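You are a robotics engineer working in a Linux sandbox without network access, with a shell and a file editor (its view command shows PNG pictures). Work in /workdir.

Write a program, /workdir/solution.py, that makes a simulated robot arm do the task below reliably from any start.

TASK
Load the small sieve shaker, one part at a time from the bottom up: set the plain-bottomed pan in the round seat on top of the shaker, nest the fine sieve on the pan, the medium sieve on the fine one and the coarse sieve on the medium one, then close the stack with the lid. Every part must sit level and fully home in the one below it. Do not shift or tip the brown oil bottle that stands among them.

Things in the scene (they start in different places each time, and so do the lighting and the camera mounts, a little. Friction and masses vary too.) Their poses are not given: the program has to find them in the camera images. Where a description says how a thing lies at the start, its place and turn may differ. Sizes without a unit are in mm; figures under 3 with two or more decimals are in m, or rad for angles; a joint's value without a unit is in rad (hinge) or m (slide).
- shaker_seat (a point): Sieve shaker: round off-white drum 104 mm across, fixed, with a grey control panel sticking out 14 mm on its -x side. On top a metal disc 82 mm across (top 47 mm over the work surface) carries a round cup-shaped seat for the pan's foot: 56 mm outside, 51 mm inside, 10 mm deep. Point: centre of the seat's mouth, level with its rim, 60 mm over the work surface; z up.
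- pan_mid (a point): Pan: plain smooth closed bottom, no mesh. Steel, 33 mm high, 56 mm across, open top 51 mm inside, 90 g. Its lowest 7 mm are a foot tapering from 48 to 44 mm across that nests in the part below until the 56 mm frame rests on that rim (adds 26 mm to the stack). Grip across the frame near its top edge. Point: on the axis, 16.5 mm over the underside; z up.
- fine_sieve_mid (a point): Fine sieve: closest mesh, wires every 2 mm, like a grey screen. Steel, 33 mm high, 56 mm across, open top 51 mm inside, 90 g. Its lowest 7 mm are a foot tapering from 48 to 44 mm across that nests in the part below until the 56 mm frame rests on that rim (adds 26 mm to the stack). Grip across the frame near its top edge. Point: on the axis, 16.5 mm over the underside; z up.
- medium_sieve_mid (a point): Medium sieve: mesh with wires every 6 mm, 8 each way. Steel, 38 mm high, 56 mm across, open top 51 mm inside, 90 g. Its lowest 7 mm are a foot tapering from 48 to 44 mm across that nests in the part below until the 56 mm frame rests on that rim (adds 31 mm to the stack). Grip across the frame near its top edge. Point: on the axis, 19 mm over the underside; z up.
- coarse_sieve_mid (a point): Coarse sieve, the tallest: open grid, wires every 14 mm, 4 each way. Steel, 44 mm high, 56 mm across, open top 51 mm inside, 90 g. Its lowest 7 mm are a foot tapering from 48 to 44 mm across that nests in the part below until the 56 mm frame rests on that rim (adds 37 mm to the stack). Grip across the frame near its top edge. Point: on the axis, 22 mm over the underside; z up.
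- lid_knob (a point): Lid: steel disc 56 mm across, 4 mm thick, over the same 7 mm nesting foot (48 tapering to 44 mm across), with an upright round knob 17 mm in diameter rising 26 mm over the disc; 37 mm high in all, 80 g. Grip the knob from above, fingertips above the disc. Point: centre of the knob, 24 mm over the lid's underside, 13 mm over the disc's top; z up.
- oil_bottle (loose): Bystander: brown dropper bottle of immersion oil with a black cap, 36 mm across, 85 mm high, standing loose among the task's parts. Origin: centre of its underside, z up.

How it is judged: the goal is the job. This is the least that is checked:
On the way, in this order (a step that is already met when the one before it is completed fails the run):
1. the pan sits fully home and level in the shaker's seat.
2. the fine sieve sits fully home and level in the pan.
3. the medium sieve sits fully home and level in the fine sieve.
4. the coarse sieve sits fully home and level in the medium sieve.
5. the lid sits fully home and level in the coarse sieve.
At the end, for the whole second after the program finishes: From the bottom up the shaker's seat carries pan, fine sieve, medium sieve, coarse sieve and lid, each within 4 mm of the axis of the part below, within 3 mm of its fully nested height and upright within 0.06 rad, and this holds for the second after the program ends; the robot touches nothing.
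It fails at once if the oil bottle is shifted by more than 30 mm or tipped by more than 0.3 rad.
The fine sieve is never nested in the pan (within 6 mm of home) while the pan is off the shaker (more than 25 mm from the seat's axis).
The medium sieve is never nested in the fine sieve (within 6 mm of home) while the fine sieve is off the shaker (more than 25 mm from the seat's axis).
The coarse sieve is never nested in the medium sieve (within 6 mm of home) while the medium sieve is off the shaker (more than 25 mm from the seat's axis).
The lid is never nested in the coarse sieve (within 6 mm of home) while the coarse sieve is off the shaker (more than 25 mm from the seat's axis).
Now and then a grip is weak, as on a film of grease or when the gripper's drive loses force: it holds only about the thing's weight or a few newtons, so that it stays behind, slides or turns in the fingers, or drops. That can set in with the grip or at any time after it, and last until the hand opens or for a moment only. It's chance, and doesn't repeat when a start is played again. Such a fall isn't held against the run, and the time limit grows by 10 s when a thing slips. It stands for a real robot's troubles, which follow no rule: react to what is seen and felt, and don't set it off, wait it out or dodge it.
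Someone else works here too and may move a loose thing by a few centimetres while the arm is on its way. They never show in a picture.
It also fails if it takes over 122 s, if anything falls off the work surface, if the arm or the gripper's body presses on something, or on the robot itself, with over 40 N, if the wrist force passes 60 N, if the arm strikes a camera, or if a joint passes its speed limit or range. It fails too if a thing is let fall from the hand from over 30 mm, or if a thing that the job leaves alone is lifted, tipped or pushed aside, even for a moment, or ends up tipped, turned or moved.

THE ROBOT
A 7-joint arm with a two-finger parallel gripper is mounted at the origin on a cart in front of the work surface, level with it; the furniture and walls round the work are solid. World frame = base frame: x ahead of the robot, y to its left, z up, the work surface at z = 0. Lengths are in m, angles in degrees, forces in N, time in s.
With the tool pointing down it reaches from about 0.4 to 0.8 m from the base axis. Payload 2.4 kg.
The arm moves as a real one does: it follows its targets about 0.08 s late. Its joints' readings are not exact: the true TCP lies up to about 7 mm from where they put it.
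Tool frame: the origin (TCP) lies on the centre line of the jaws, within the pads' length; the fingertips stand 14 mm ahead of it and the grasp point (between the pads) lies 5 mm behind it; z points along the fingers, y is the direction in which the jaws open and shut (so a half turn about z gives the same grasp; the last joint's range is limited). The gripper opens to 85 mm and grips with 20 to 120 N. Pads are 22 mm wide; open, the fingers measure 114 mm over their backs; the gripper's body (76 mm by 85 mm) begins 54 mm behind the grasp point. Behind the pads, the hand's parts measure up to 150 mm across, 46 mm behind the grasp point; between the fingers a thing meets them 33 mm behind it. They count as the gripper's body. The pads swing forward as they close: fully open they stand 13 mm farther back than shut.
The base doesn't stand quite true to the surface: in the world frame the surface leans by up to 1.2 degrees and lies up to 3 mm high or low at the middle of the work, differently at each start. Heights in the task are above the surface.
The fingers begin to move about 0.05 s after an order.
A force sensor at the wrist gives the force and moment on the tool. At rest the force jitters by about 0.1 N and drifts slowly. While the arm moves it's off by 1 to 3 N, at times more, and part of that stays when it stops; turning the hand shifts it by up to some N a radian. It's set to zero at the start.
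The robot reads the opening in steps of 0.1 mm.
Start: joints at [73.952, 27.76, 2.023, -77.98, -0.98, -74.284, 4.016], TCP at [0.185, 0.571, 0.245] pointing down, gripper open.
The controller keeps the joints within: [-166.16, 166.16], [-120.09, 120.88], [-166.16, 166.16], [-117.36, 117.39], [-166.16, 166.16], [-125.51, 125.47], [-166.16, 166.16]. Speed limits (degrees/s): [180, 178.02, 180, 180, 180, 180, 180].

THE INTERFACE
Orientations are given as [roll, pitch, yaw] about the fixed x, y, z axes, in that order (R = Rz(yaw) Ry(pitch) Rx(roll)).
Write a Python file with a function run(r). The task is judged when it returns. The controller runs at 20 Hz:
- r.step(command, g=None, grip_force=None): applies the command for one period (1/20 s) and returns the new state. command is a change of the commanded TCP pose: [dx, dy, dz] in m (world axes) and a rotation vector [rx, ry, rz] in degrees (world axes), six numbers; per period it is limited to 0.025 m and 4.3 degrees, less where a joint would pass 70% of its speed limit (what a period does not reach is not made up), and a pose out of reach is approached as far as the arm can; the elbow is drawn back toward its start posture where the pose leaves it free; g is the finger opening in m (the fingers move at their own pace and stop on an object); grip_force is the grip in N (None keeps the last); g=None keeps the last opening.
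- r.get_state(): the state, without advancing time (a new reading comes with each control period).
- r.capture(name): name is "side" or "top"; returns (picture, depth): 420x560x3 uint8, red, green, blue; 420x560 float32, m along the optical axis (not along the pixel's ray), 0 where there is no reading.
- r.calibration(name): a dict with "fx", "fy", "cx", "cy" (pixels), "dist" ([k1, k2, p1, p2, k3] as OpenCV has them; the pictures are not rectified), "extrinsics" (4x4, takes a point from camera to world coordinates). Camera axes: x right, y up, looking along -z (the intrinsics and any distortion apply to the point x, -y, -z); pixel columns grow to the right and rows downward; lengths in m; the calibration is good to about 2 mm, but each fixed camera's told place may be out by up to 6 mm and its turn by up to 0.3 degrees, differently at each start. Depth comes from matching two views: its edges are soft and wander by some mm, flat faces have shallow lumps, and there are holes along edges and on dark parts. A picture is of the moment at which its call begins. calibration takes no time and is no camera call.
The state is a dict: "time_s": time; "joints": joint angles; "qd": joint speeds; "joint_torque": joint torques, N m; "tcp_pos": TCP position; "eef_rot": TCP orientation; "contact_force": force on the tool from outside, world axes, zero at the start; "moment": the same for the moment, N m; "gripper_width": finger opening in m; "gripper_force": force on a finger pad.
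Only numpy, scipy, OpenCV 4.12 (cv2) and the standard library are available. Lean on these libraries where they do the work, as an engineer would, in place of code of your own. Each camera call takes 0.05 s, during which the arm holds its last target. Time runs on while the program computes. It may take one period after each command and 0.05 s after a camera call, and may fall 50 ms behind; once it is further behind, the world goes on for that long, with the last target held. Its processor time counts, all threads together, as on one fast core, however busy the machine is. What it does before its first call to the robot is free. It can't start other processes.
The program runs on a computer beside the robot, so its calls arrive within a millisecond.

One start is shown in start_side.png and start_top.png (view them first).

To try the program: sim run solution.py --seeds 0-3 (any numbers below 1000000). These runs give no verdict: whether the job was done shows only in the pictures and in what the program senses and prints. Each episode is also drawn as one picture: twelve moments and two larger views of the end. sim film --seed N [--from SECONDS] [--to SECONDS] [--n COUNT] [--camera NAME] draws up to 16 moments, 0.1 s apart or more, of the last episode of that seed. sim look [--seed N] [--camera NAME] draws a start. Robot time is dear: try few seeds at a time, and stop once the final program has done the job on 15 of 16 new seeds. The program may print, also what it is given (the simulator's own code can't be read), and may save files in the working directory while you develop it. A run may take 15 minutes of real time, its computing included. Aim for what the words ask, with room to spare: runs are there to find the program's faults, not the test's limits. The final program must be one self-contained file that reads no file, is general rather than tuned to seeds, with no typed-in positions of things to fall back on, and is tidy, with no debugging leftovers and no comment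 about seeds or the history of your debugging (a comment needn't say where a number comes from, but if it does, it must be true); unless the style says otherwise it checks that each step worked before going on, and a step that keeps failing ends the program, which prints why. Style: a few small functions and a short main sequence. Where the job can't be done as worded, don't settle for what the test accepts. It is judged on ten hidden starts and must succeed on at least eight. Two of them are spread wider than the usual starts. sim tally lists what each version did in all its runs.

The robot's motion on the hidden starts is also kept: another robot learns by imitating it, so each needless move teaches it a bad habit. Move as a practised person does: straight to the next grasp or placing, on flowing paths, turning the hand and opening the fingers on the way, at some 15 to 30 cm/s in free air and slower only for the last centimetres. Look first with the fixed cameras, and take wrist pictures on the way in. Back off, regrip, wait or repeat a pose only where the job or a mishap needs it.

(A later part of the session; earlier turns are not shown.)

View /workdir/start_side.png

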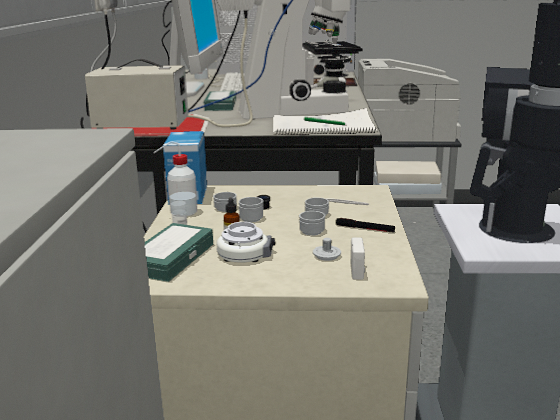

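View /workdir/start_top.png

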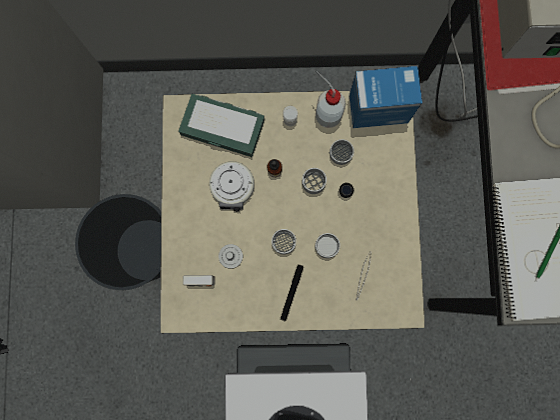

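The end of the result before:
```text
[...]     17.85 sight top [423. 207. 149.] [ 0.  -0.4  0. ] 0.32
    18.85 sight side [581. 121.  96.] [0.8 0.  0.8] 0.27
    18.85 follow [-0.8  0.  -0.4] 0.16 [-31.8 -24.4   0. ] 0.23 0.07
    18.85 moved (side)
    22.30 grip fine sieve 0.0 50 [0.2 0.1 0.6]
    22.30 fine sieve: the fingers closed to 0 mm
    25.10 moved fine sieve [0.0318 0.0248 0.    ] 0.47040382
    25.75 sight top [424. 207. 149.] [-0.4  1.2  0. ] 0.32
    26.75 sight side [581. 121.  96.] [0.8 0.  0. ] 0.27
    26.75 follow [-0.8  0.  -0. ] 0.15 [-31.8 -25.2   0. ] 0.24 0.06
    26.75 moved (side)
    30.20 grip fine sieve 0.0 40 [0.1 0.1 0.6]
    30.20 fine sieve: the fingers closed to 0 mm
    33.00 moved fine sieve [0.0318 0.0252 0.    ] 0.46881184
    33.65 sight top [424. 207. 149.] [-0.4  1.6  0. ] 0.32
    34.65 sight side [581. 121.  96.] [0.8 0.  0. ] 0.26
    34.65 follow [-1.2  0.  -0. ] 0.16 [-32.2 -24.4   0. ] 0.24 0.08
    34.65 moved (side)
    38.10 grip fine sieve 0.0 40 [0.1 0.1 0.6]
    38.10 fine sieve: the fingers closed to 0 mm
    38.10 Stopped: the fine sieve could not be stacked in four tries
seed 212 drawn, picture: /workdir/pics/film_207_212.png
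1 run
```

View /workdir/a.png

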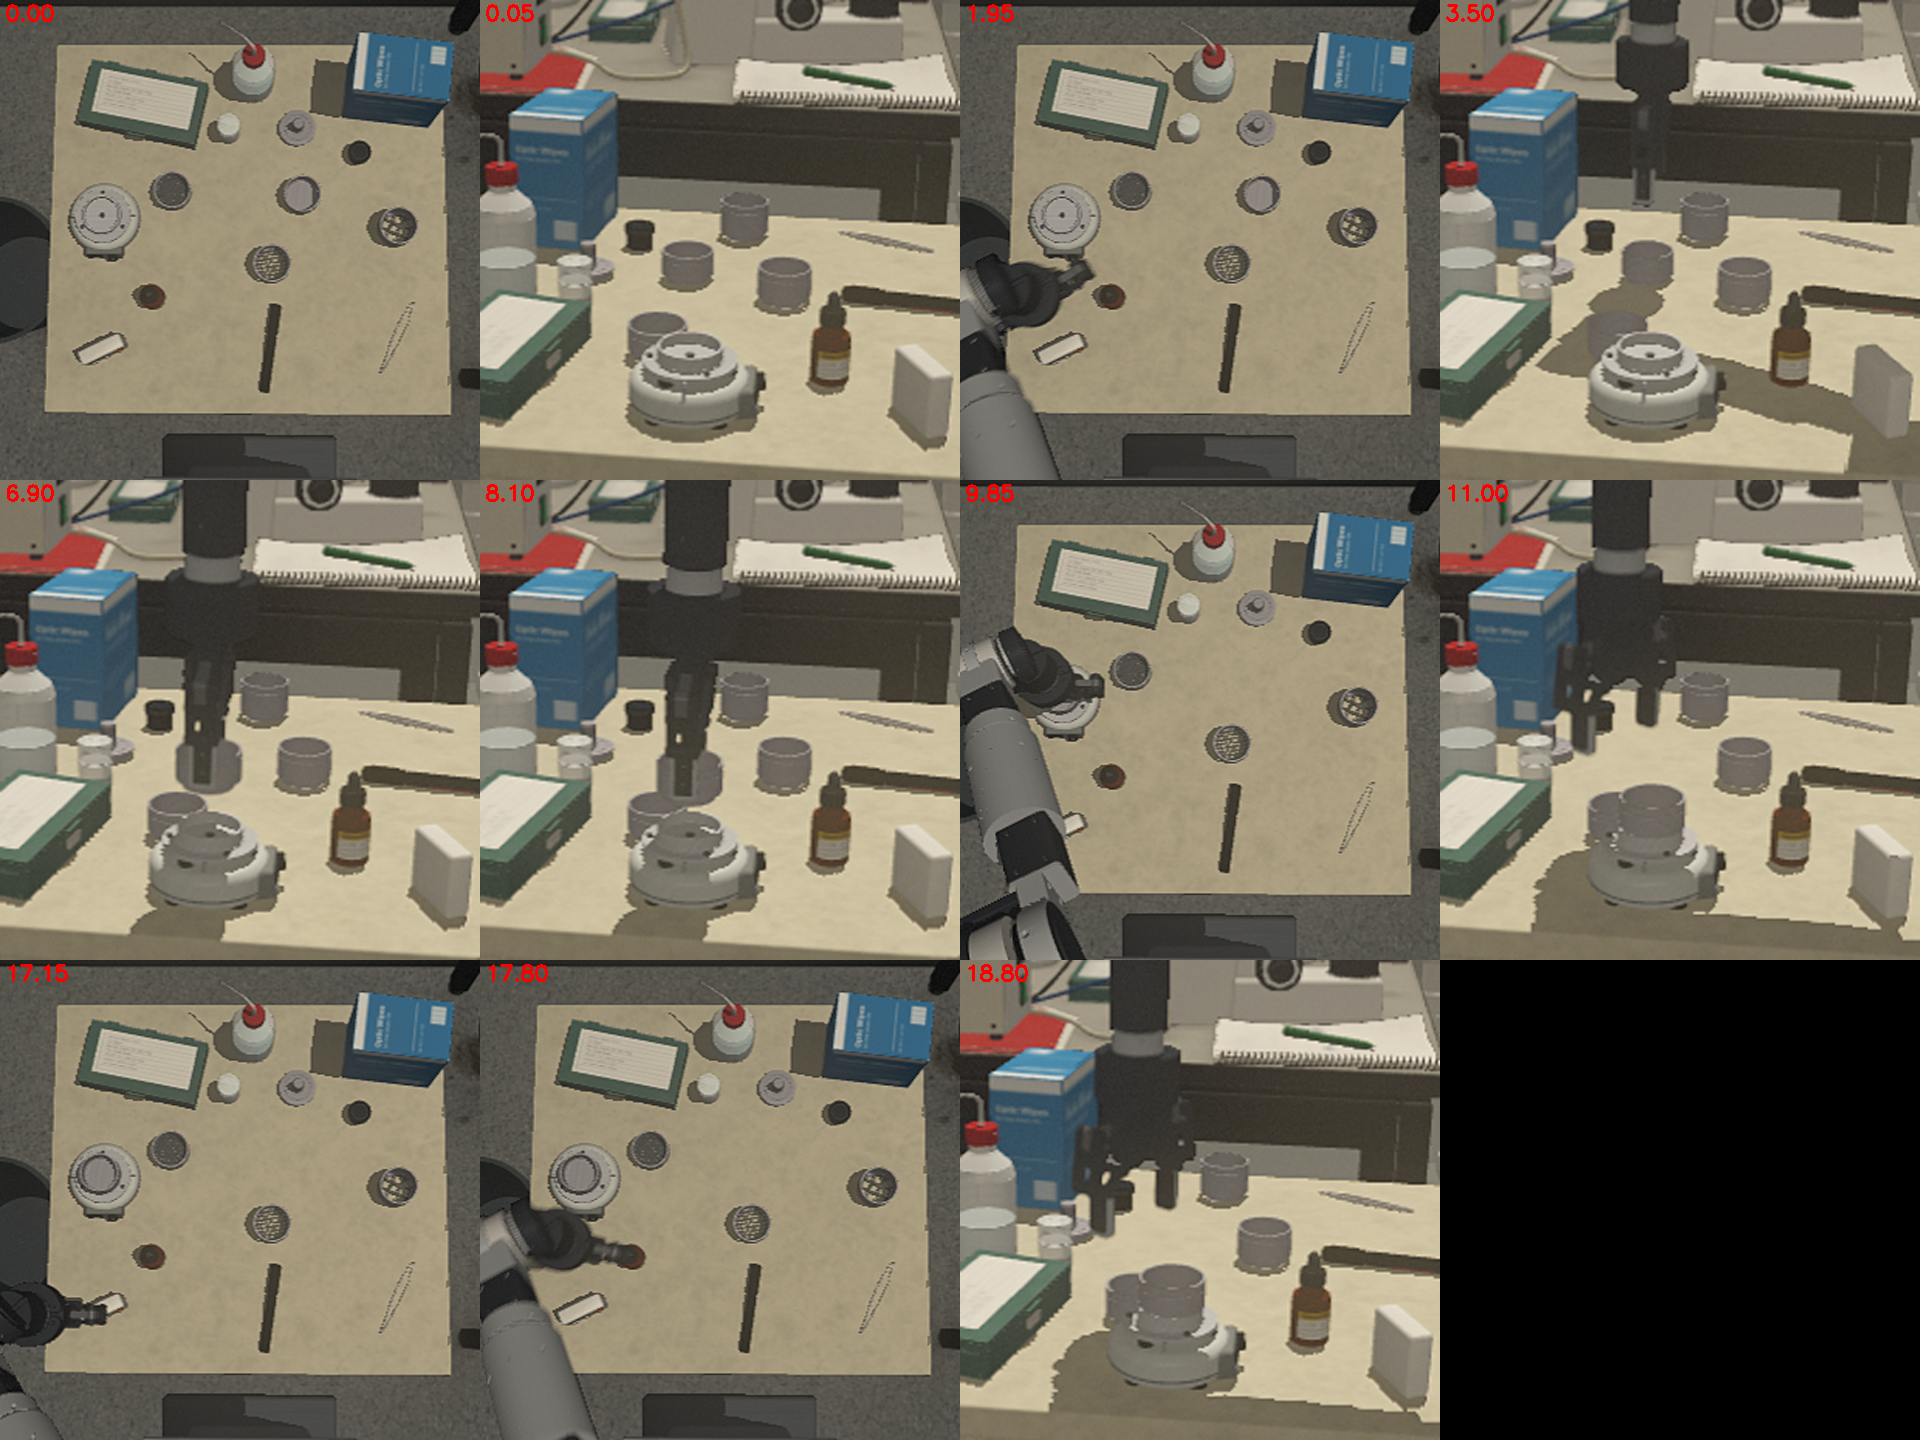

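```bash
cd /workdir; python3 - <<'E'
s=open('dbg_solution.py').read()
def rep(a,b):
    global s
    assert a in s,a
    s=s.replace(a,b)
def sub(a,b,new):
    global s
    i=s.index(a);j=s.index(b,i);s=s[:i]+new+s[j:]
sub("    def heights(","    def centre",'''    def height(self, spot):
        """The height that depth gives at a spot, or round it where there is a hole."""
        column, row = np.round(self.top.project(spot) / 2).astype(int)
        for n in (1, 4):
            patch = self.cloud[row - n:row + n + 1, column - n:column + n + 1, 2]
            if np.isfinite(patch).any():
                return np.nanmedian(patch)
        return 0

''')
sub("    def find_seat","        if len(things) < 5",'''    def find_seat(self):
        raised = [self.centre("shaker", s) for s, _ in circles(self.top, self.middle) if .03 < self.height(s) < .07]
        base, score = max(raised, key=lambda found: found[1], default=(None, 0))
        if score < .3:
            raise Mishap("the shaker is not in view")
        return base + SEAT * Z

    def part_spots(self):
        """Low circles that are clear, or faint but with a bright rim or the lid's knob and outline."""
        return [s for s, clarity in circles(self.top, self.middle) if -.015 < self.height(s) < .034 and (
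            clarity > .52 or self.centre("pan", s)[1] > .3 or self.height(s) > .012 and self.centre("lid", s)[1] > .17)]

    def find_parts(self):
        things = [floor_traits(self.top, s) | {"spot": s, "rimless": -self.centre("pan", s)[1]}
                  for s in self.part_spots()[:5]]
''')
rep('(("pan", "plain"), ("fine sieve", "screen"), ("lid", "high"),','(("lid", "rimless"), ("pan", "plain"), ("fine sieve", "screen"),')
rep("side_at_start","side_before")
rep("        if there > max(here, before, .09) + .05:","""        stack = self.side.project(np.linspace(self.mouth * LEVEL + SEAT * Z, self.mouth, 20))
        is_stack = norm(stack - self.side.project(curves[0][0].mean(0)), axis=1).min() < 10 and name != "pan"
        is_better = there > here + .05 or .011 < norm(shift) < .02
        if is_better and there > max(before, .1) + .05 and not is_stack:""")
rep("""    if name not in scene.refresh(arm.tcp(), lost=name):
        home = scene.mouth - FOOT * Z
        scene.side.shoot()
""","""    scene.side.shoot()
    scene.side_before = copy(scene.side)
    if name not in scene.refresh(arm.tcp(), lost=name):
        home = scene.mouth - FOOT * Z
""")
rep("HOME = .004 ","HOME = .0043 ")
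open('dbg_solution.py','w').write(s)
E
cp solution.py v3s.py; sed '/#DBG/d' dbg_solution.py > solution.py; cat > p12.py <<'E'
from p7 import *
import v3s
M=[];SD=[*range(48),*range(200,296)]
for sd in SD:
    r=R(pickle.load(open(f'data/s{sd}.pkl','rb')));a=Scene(r)
    try:
        b=v3s.Scene(r)
        if max(norm(a.mouth-b.mouth),*[norm(a.where[n]-b.where[n]) for n in HEIGHT])>.001: print(sd,'differs')
    except Exception as e: print(sd,'old:',e)
    sp=a.part_spots();T=[]
    for n in HEIGHT:
        s=min(sp,key=lambda s:norm(s-a.where[n]));T.append([a.centre('pan',s)[1],*floor_traits(a.top,s).values(),a.height(s),next(c for q,c in circles(a.top,a.middle) if norm(q-s)<1e-6)])
    T=np.array(T);C=circles(a.top,a.middle);sh=min(C,key=lambda c:norm(c[0]-a.mouth))
    M.append([5-len(sp),T[:4,0].min()-T[4,0],T[0,1]-T[1:4,1].max(),T[1,2]-T[2:4,2].max(),T[3,3]/T[2,3],.034-T[4,4],T[4,5],T[:4,5].min(),sh[1],a.height(sh[0])])
M=np.array(M)
for k,n in enumerate('extra lid pan fine coarse lidh lidclar ringclar shakerclar shakerh'.split()): print(n,[(SD[i],round(float(M[i,k]),3)) for i in np.argsort(M[:,k])[:4]],round(np.median(M[:,k]),3))
E
python3 p12.py; python3 p9.py 248 >/dev/null
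```

View /workdir/a.png

```text
0 differs
8 differs
9 differs
13 differs
15 differs
20 differs
21 differs
26 differs
27 differs
30 differs
33 differs
38 differs
41 differs
44 differs
47 differs
200 differs
201 differs
209 differs
213 differs
214 differs
218 differs
226 differs
234 old: the shaker is not in view
238 differs
239 differs
240 differs
243 differs
245 differs
248 differs
249 differs
255 differs
256 differs
257 differs
259 differs
266 differs
267 differs
269 differs
272 differs
275 differs
276 differs
277 old: only 4 of the five parts are in view
283 old: the shaker is not in view
292 differs
extra [(0, 0.0), (1, 0.0), (2, 0.0), (3, 0.0)] 0.0
lid [(257, 0.042), (275, 0.097), (35, 0.146), (240, 0.171)] 0.297
pan [(25, 0.835), (257, 1.109), (233, 1.115), (33, 1.317)] 2.607
fine [(20, 0.17), (207, 0.252), (25, 0.264), (11, 0.266)] 0.533
coarse [(207, 1.848), (257, 1.887), (216, 2.209), (256, 2.385)] 5.6
lidh [(276, 0.003), (270, 0.004), (241, 0.004), (16, 0.005)] 0.012
lidclar [(284, 0.449), (25, 0.475), (11, 0.486), (202, 0.496)] 0.597
ringclar [(277, 0.516), (295, 0.534), (263, 0.552), (226, 0.592)] 0.723
shakerclar [(235, 0.469), (274, 0.491), (258, 0.493), (25, 0.494)] 0.637
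shakerh [(220, 0.043), (16, 0.044), (212, 0.044), (38, 0.044)] 0.049
```

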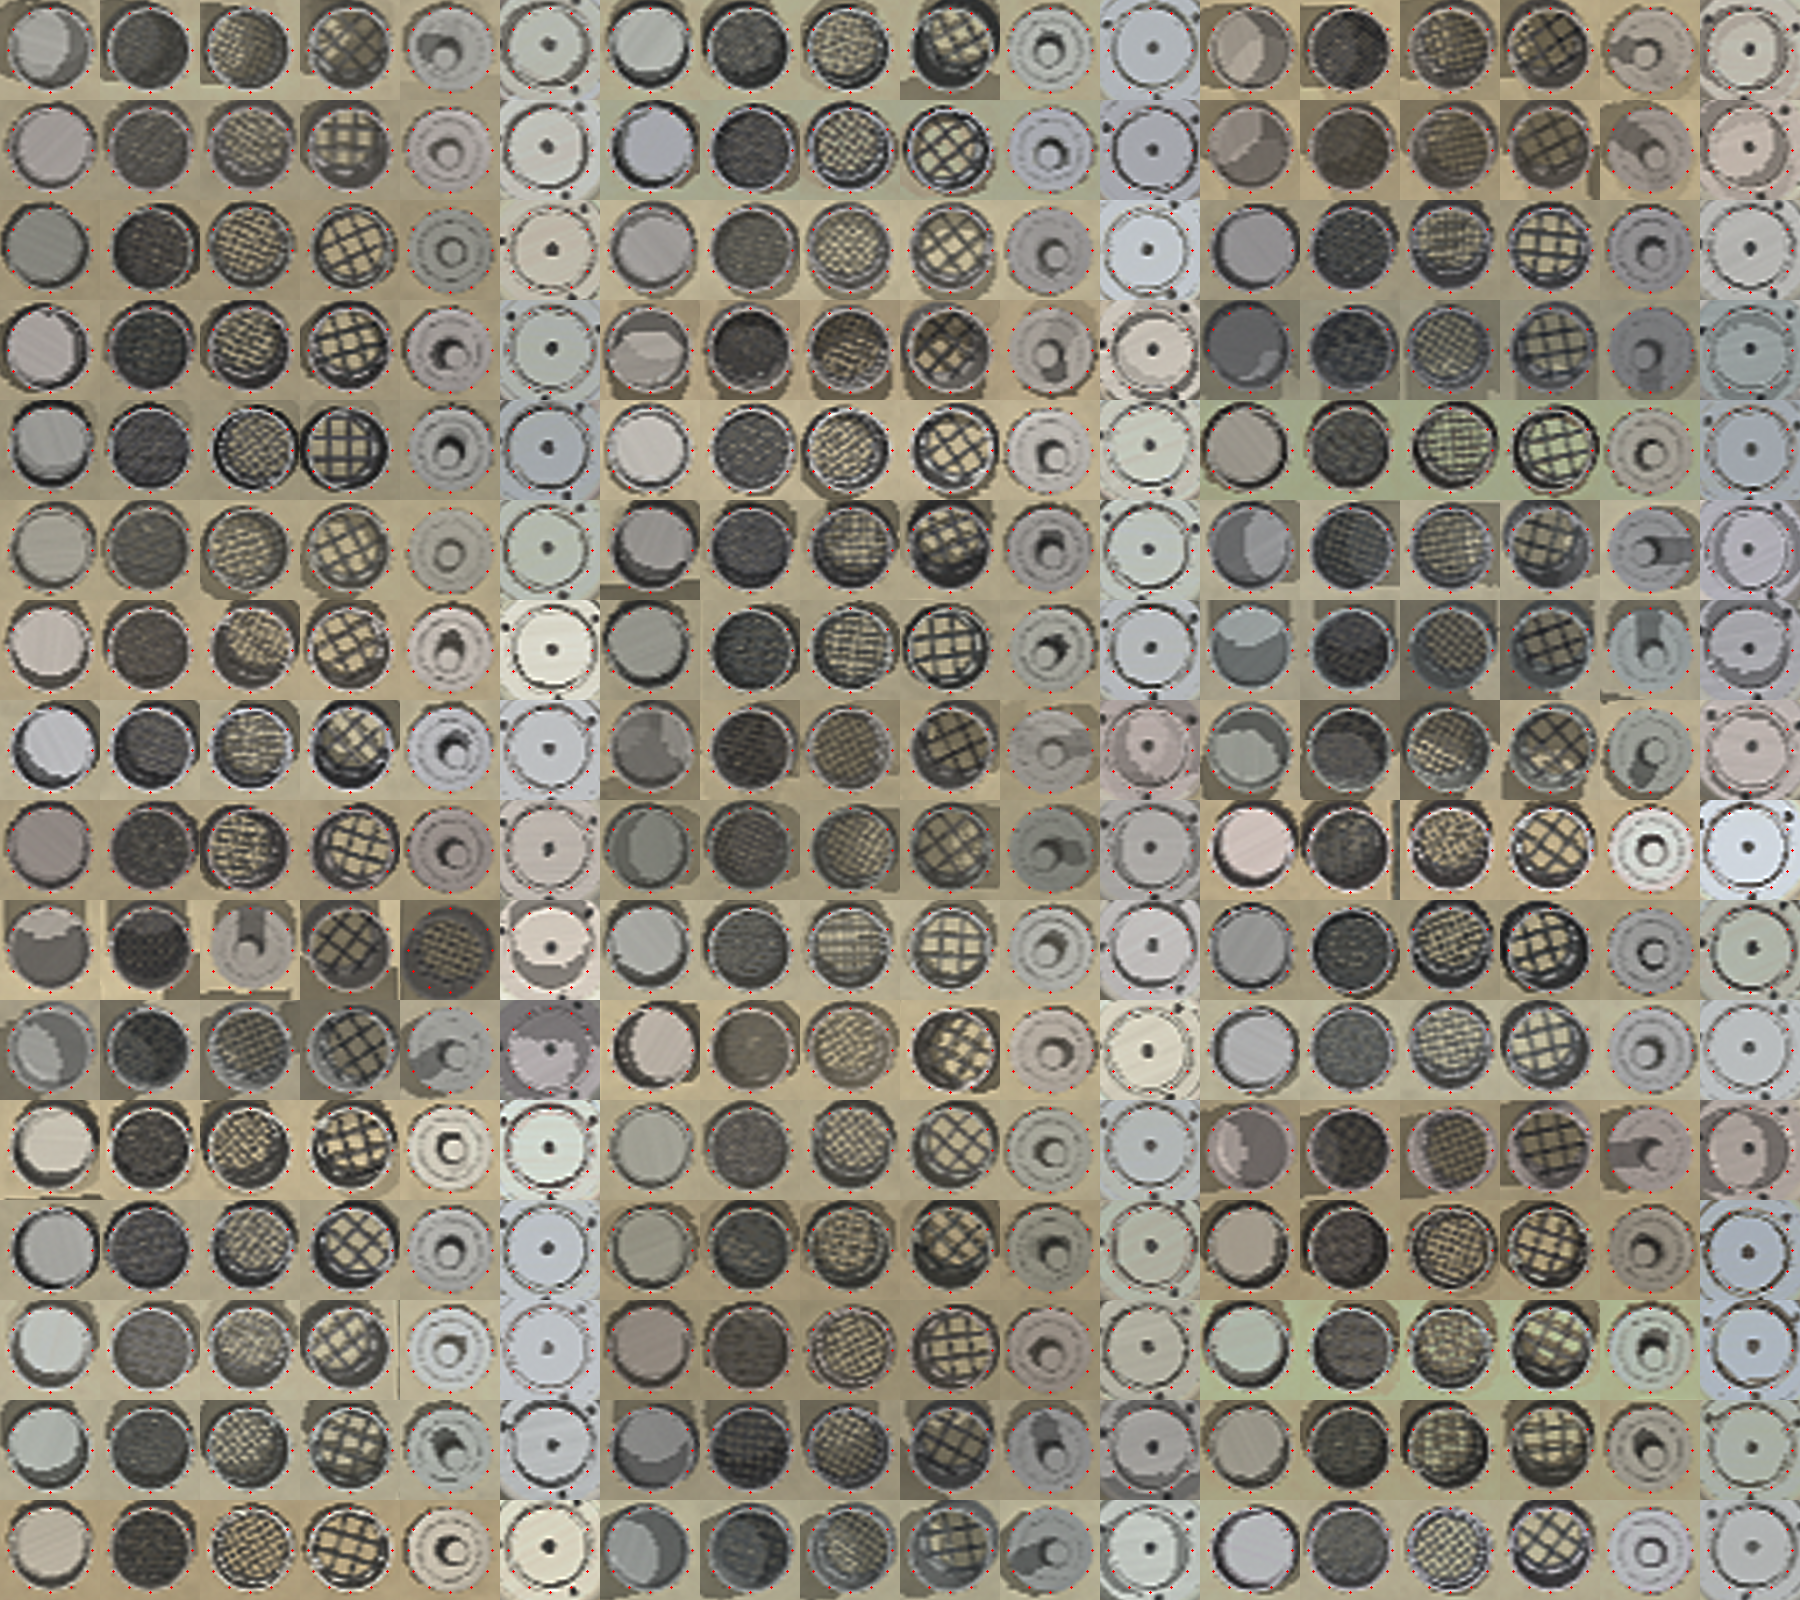

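```bash
cd /workdir; python3 - <<'E'
s=open('dbg_solution.py').read()
def rep(a,b):
    global s
    assert a in s,a
    s=s.replace(a,b)
def sub(a,b,new):
    global s
    i=s.index(a);j=s.index(b,i);s=s[:i]+new+s[j:]
rep("top.match(curves, (X, Y), .012)",'top.match(curves, (X, Y), .012 if name in ("shaker", "lid") else .024)')
sub("        things = [floor","        if len(things) < 5",'''        things = []
        for spot in self.part_spots()[:5]:
            base, rim = self.centre("pan", spot)
            things.append(floor_traits(self.top, base) | {"spot": spot, "knob": 10 * self.height(spot) - rim})
''')
rep('"rimless"','"knob"')
rep("def floor_traits(top, spot):","def floor_traits(top, base):")
rep("spot - [.02, .02, .012]","base + [-.02, -.02, .02]")
rep("< .034 and","< .038 and")
rep("        centre, best = curves[0][0].mean(0), np.zeros(3)","        best = np.zeros(3)")
rep("            slide = (self.project(centre + shifts) - self.project(centre))[:, None]\n","")
rep("                line = self.project(points)\n","                line = self.project(points)\n                slide = (self.project(points.mean(0) + shifts) - self.project(points.mean(0)))[:, None]\n")
open('dbg_solution.py','w').write(s)
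E
sed '/#DBG/d' dbg_solution.py > solution.py; sed -i "s/norm(a.mouth-b.mouth),/norm(a.mouth-b.mouth)\/3,/; s/\[a.centre('pan',s)\[1\],\*floor_traits(a.top,s)/[a.centre('pan',s)[1]-10*a.height(s),*floor_traits(a.top,a.centre('pan',s)[0])/" p12.py; python3 p12.py; python3 p9.py 0;python3 p9.py 200; cp a.png b.png; python3 p9.py 248; python3 -c "
import cv2,numpy as np
a=cv2.imread('a.png');b=cv2.imread('b.png');cv2.imwrite('a.png',np.vstack([a[900:1000,:600],b[100:200,:600],b[200:300,1200:]]))"
```

View /workdir/a.png

```text
201 differs
234 old: the shaker is not in view
257 differs
277 old: only 4 of the five parts are in view
283 old: the shaker is not in view
extra [(0, 0.0), (1, 0.0), (2, 0.0), (3, 0.0)] 0.0
lid [(257, 0.188), (225, 0.213), (205, 0.227), (275, 0.242)] 0.423
pan [(25, 0.862), (233, 1.098), (207, 1.342), (33, 1.377)] 2.587
fine [(20, 0.167), (207, 0.193), (257, 0.224), (231, 0.258)] 0.512
coarse [(207, 1.825), (256, 2.05), (30, 2.399), (230, 2.556)] 5.371
lidh [(276, 0.003), (270, 0.004), (241, 0.004), (16, 0.005)] 0.012
lidclar [(284, 0.449), (25, 0.475), (11, 0.486), (202, 0.496)] 0.597
ringclar [(277, 0.516), (295, 0.534), (263, 0.552), (226, 0.592)] 0.723
shakerclar [(235, 0.469), (274, 0.491), (258, 0.493), (25, 0.494)] 0.637
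shakerh [(220, 0.043), (16, 0.044), (212, 0.044), (38, 0.044)] 0.049
38 coarse sieve [2.8 0.  5.6] 0.17045599
43 lid [4.  0.  0.8] 0.23214294
[[-0.  -0.  -0.  -0.2 -0. ]
 [ 0.   0.   0.   0.   0. ]
 [-0.  -0.  -0.  -0.   0.4]] [[1.2 0.6 0.6 0.9 1.2]
 [0.  0.  0.  0.  0. ]
 [0.6 0.6 0.9 0.6 1.2]]
211 coarse sieve [-3.2  0.  -7.6] 0.15037286
213 coarse sieve [-1.2  0.   5.2] 0.18241711
218 coarse sieve [0.8 0.  5.2] 0.15314549
234 coarse sieve [-2.   0.   5.6] 0.18951777
243 coarse sieve [-0.4  0.   7.2] 0.16002694
246 fine sieve [ 4.  0. -0.] 0.17719497
[[-0.  -0.  -0.  -0.   0.4]
 [ 0.   0.   0.   0.   0. ]
 [-0.  -0.  -0.  -0.   0.4]] [[0.6 0.6 0.6 0.6 0.6]
 [0.  0.  0.  0.  0. ]
 [0.6 0.6 0.9 0.6 0.6]]
257 medium sieve [-9.6  0.  -0.8] 0.23616888
281 medium sieve [0.4 0.  3.6] 0.15237278
291 medium sieve [-4.   0.   1.6] 0.17050809
[[-0.  -0.  -0.   0.4 -0. ]
 [ 0.   0.   0.   0.   0. ]
 [-0.  -0.  -0.   0.4  0.4]] [[0.6 0.6 0.6 0.6 0.6]
 [0.  0.  0.  0.  0. ]
 [0.6 0.6 0.6 0.9 1.2]]
```

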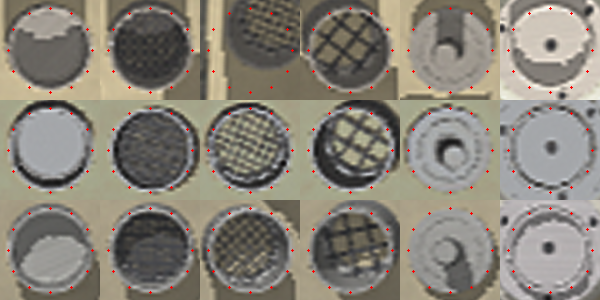

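```bash
cd /workdir; python3 - <<'E'
s=open('dbg_solution.py').read()
a='''top.match(curves, (X, Y), .012 if name in ("shaker", "lid") else .024)
'''
assert a in s
s=s.replace(a,'''top.match(curves, (X, Y), .012)
        if curves[0][1] is bright_line and score < .22:  # in full shadow a rim does not shine
            shift = top.match(top.outline(SHAPE[name], base), (X, Y), .008)[0]
''')
open('dbg_solution.py','w').write(s)
E
sed '/#DBG/d' dbg_solution.py > solution.py; python3 p12.py | head -10; python3 p9.py 248 | head -4; python3 -c "
import cv2
cv2.imwrite('a.png',cv2.imread('a.png')[900:1000,:600])"
```

View /workdir/a.png

```text
201 differs
234 old: the shaker is not in view
257 differs
277 old: only 4 of the five parts are in view
283 old: the shaker is not in view
extra [(0, 0.0), (1, 0.0), (2, 0.0), (3, 0.0)] 0.0
lid [(257, 0.193), (225, 0.213), (275, 0.242), (210, 0.267)] 0.423
pan [(25, 0.862), (233, 1.098), (207, 1.342), (33, 1.377)] 2.587
fine [(20, 0.167), (207, 0.193), (231, 0.258), (206, 0.264)] 0.512
coarse [(207, 1.825), (256, 2.05), (30, 2.399), (230, 2.556)] 5.371
281 medium sieve [0.4 0.  3.6] 0.15237278
291 medium sieve [-4.   0.   1.6] 0.17050809
[[-0.  -0.  -0.   0.4 -0. ]
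 [ 0.   0.   0.   0.   0. ]
```

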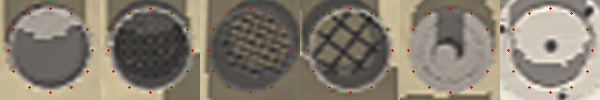

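```bash
cd /workdir; sim run solution.py --seeds 201,212 | cut -c1-250 | sed 's/(forces.*limit)//'; sim run solution.py --seeds 400-415 | tee f3.log | cut -c1-250 | sed 's/(forces.*limit)//' | grep -v "printed:\|drawn"; python3 - <<'E'
import re,cv2,numpy as np
ims=[]
for sd,p in re.findall(r'seed (\d+) drawn, picture: (\S+)',open('f3.log').read()):
    im=cv2.resize(cv2.imread(p)[795:1015,750:1030],(500,393),interpolation=cv2.INTER_CUBIC);cv2.putText(im,sd,(5,25),0,.8,(0,255,255),2);ims.append(im)
cv2.imwrite('a.png',np.vstack([np.hstack(ims[i:i+4]) for i in range(0,16,4)]))
E
```

View /workdir/a.png

```text
seed 201: ran (33.0 s, 0.05 s of it while the program computed)
  peaks : {'wrist_N': 15.86, 'joint_speed': 0.21}
  printed:
    The shaker is loaded.
seed 212: ran (44.86 s, 0.06 s of it while the program computed)
  peaks : {'wrist_N': 18.69, 'joint_speed': 0.42}
  printed:
    lid: it slipped from the fingers
    The shaker is loaded.
seed 201 drawn, picture: /workdir/pics/film_209_201.png
seed 212 drawn, picture: /workdir/pics/film_209_212.png
2 run
seed 400: ran (35.29 s, 0.09 s of it while the program computed)
  peaks : {'wrist_N': 16.28, 'joint_speed': 0.21}
    The shaker is loaded.
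seed 401: ran (34.97 s, 0.07 s of it while the program computed)
  peaks : {'wrist_N': 16.94, 'joint_speed': 0.33}; upsets: ['pan was moved 19 mm at 2.0 s']
    The shaker is loaded.
seed 402: ran (35.89 s, 0.09 s of it while the program computed)
  peaks : {'wrist_N': 14.9, 'joint_speed': 0.31}; upsets: ['pan was moved 20 mm at 1.9 s']
    The shaker is loaded.
seed 403: ran (36.45 s, 0.05 s of it while the program computed)
  peaks : {'wrist_N': 14.48, 'joint_speed': 0.2}; upsets: ['pan was moved 28 mm at 1.8 s']
    The shaker is loaded.
seed 404: ran (39.7 s, 0.05 s of it while the program computed)
  peaks : {'wrist_N': 14.99, 'joint_speed': 0.39}; upsets: ['pan was moved 27 mm at 2.9 s']
    The shaker is loaded.
seed 405: ran (37.35 s, 0.05 s of it while the program computed)
  peaks : {'wrist_N': 14.04, 'joint_speed': 0.21}
    The shaker is loaded.
seed 406: ran (37.18 s, 0.08 s of it while the program computed)
  peaks : {'wrist_N': 26.03, 'joint_speed': 0.25}
    The shaker is loaded.
seed 407: ran (37.53 s, 0.07 s of it while the program computed)
  peaks : {'wrist_N': 14.25, 'joint_speed': 0.5}
    coarse sieve: it slipped from the fingers
    The shaker is loaded.
seed 408: ran (33.52 s, 0.07 s of it while the program computed)
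  peaks : {'wrist_N': 14.76, 'joint_speed': 0.41}; upsets: ['pan was moved 26 mm at 1.8 s']
    The shaker is loaded.
seed 409: ran (36.01 s, 0.06 s of it while the program computed)
  peaks : {'wrist_N': 16.98, 'joint_speed': 0.27}
    The shaker is loaded.
seed 410: ran (33.81 s, 0.06 s of it while the program computed)
  peaks : {'wrist_N': 15.62, 'joint_speed': 0.33}
    The shaker is loaded.
seed 411: ran (37.61 s, 0.06 s of it while the program computed)
  peaks : {'wrist_N': 15.17, 'joint_speed': 0.27}; upsets: ['pan was moved 29 mm at 2.4 s']
    The shaker is loaded.
seed 412: ran (36.03 s, 0.07 s of it while the program computed)
  peaks : {'wrist_N': 11.83, 'joint_speed': 0.26}
    The shaker is loaded.
seed 413: ran (37.07 s, 0.07 s of it while the program computed)
  peaks : {'wrist_N': 17.94, 'joint_speed': 0.3}; upsets: ['pan was moved 29 mm at 3.6 s']
    The shaker is loaded.
seed 414: ran (44.43 s, 0.07 s of it while the program computed)
  peaks : {'wrist_N': 11.78, 'joint_speed': 0.28}
    medium sieve: it slipped from the fingers
    medium sieve: it slipped from the fingers
    The shaker is loaded.
seed 415: ran (36.95 s)
  peaks : {'wrist_N': 13.81, 'joint_speed': 0.34}
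    The shaker is loaded.
16 run
```

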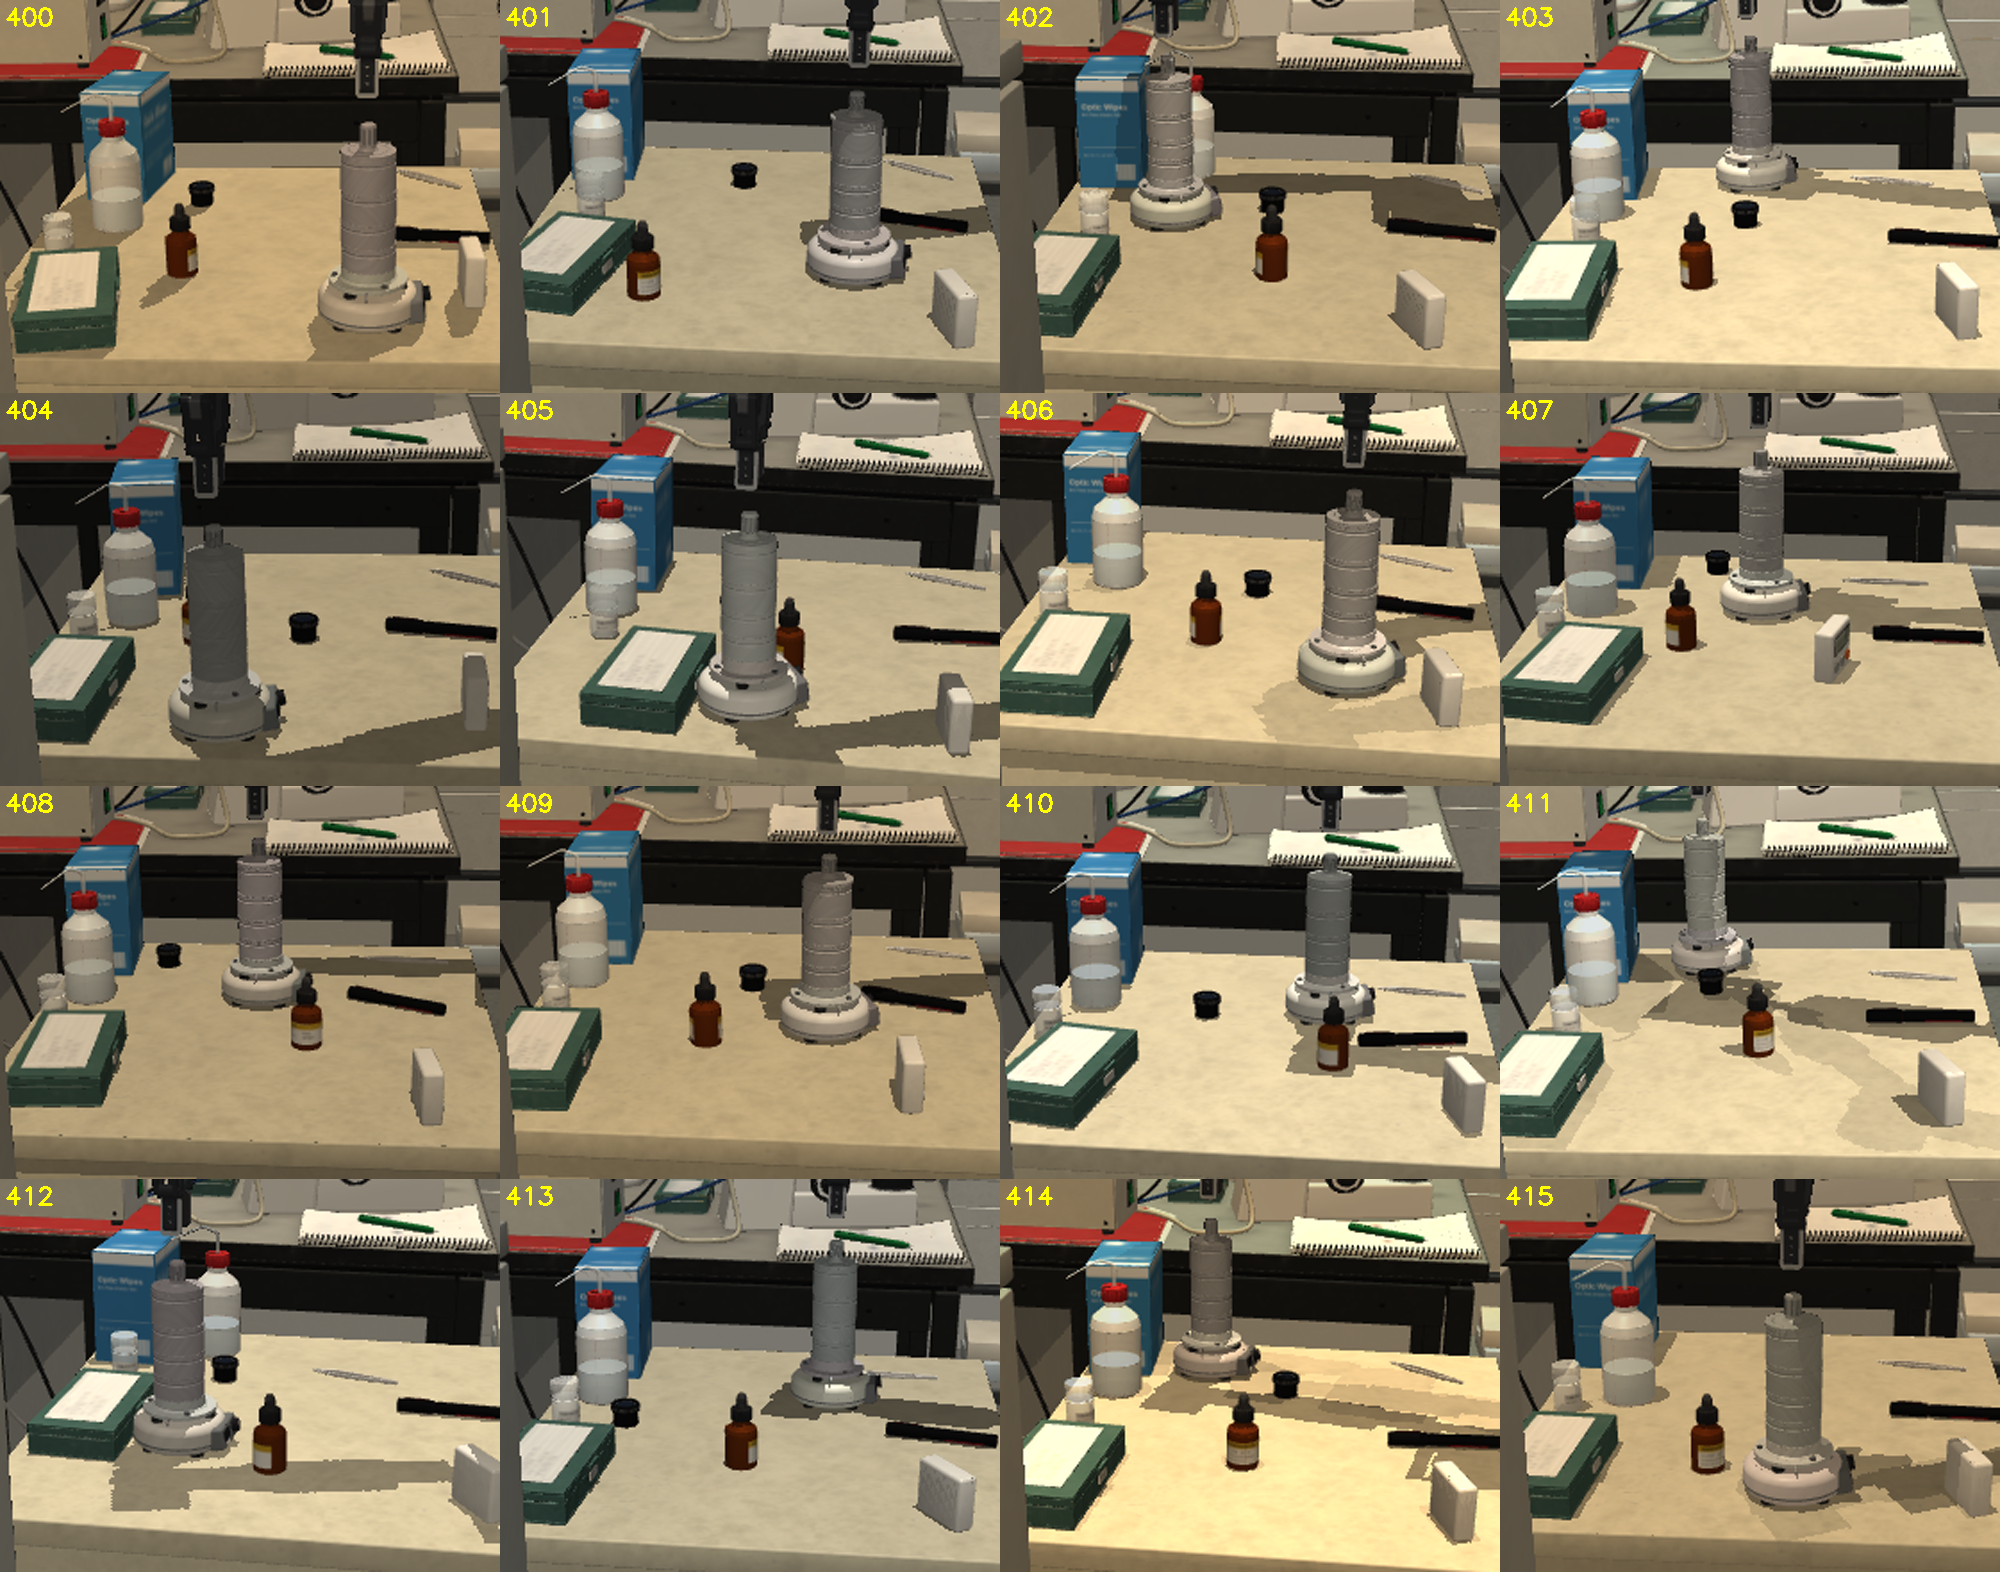

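```bash
cd /workdir; sim run grab.py --seeds 400-415 > grab.log; python3 ren.py grab.log; sed 's/N+48/N+16/; s/in(0,16,32)/in(0,8)/; s/i:i+16/i:i+8/' p9.py > p13.py; python3 p13.py 400 >/dev/null; grep -n -i "DBG\|seed\|open(\|pickle\|print" solution.py; wc -l solution.py; sim tally | tail -25 | cut -c1-200
```

View /workdir/a.png

```text
590:            print(f"{name}: {trouble}")
604:        print("The shaker is loaded.")
606:        print(f"Stopped: {trouble}")
606 solution.py
versions 1-5: 166 runs
version 6, dev.py: 6 runs, on seeds 0-5; peak wrist force 20 N, highest fall 0 mm, largest shift of a thing to be left alone 0 mm
version 7, dev.py: 8 runs, on seeds 6-13; peak wrist force 22 N, highest fall 0 mm, largest shift of a thing to be left alone 0 mm
version 8, dev.py: 4 runs, on seeds 14-17; peak wrist force 30 N, highest fall 128 mm, largest shift of a thing to be left alone 80 mm
version 9, dev.py: 4 runs, on seeds 20-23; peak wrist force 12 N, highest fall 0 mm, largest shift of a thing to be left alone 0 mm
version 10, dev.py: 2 runs, on seeds 21-22; peak wrist force 22 N, highest fall 13 mm, largest shift of a thing to be left alone 0 mm
version 11, solution.py: 8 runs, on seeds 100-107; peak wrist force 17 N, highest fall 6 mm, largest shift of a thing to be left alone 0 mm
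version 12, dev.py: 2 runs, on seeds 104,106; peak wrist force 13 N, highest fall 0 mm, largest shift of a thing to be left alone 0 mm
version 13, dev.py: 1 runs, on seeds 24; peak wrist force 30 N, highest fall 1 mm, largest shift of a thing to be left alone 8 mm
version 14, dev.py: 5 runs, on seeds 25-29; peak wrist force 14 N, highest fall 0 mm, largest shift of a thing to be left alone 0 mm
version 15, solution.py: 16 runs, on seeds 200-215; peak wrist force 28 N, highest fall 0 mm, largest shift of a thing to be left alone 0 mm
version 16, dev.py: 1 runs, on seeds 212; peak wrist force 11 N, highest fall 0 mm, largest shift of a thing to be left alone 0 mm
version 17, solution.py as it stands: 18 runs, on seeds 201,212,400-415; peak wrist force 26 N, highest fall 16 mm, largest shift of a thing to be left alone 0 mm
```

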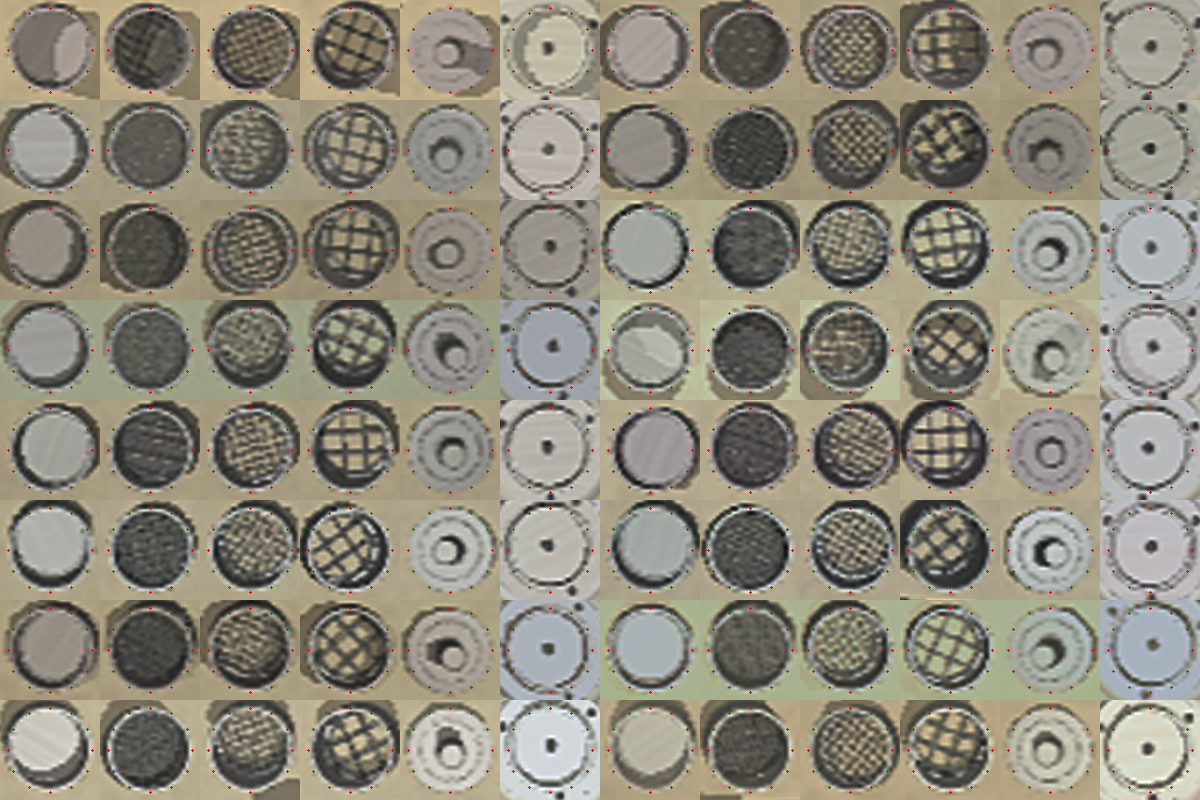

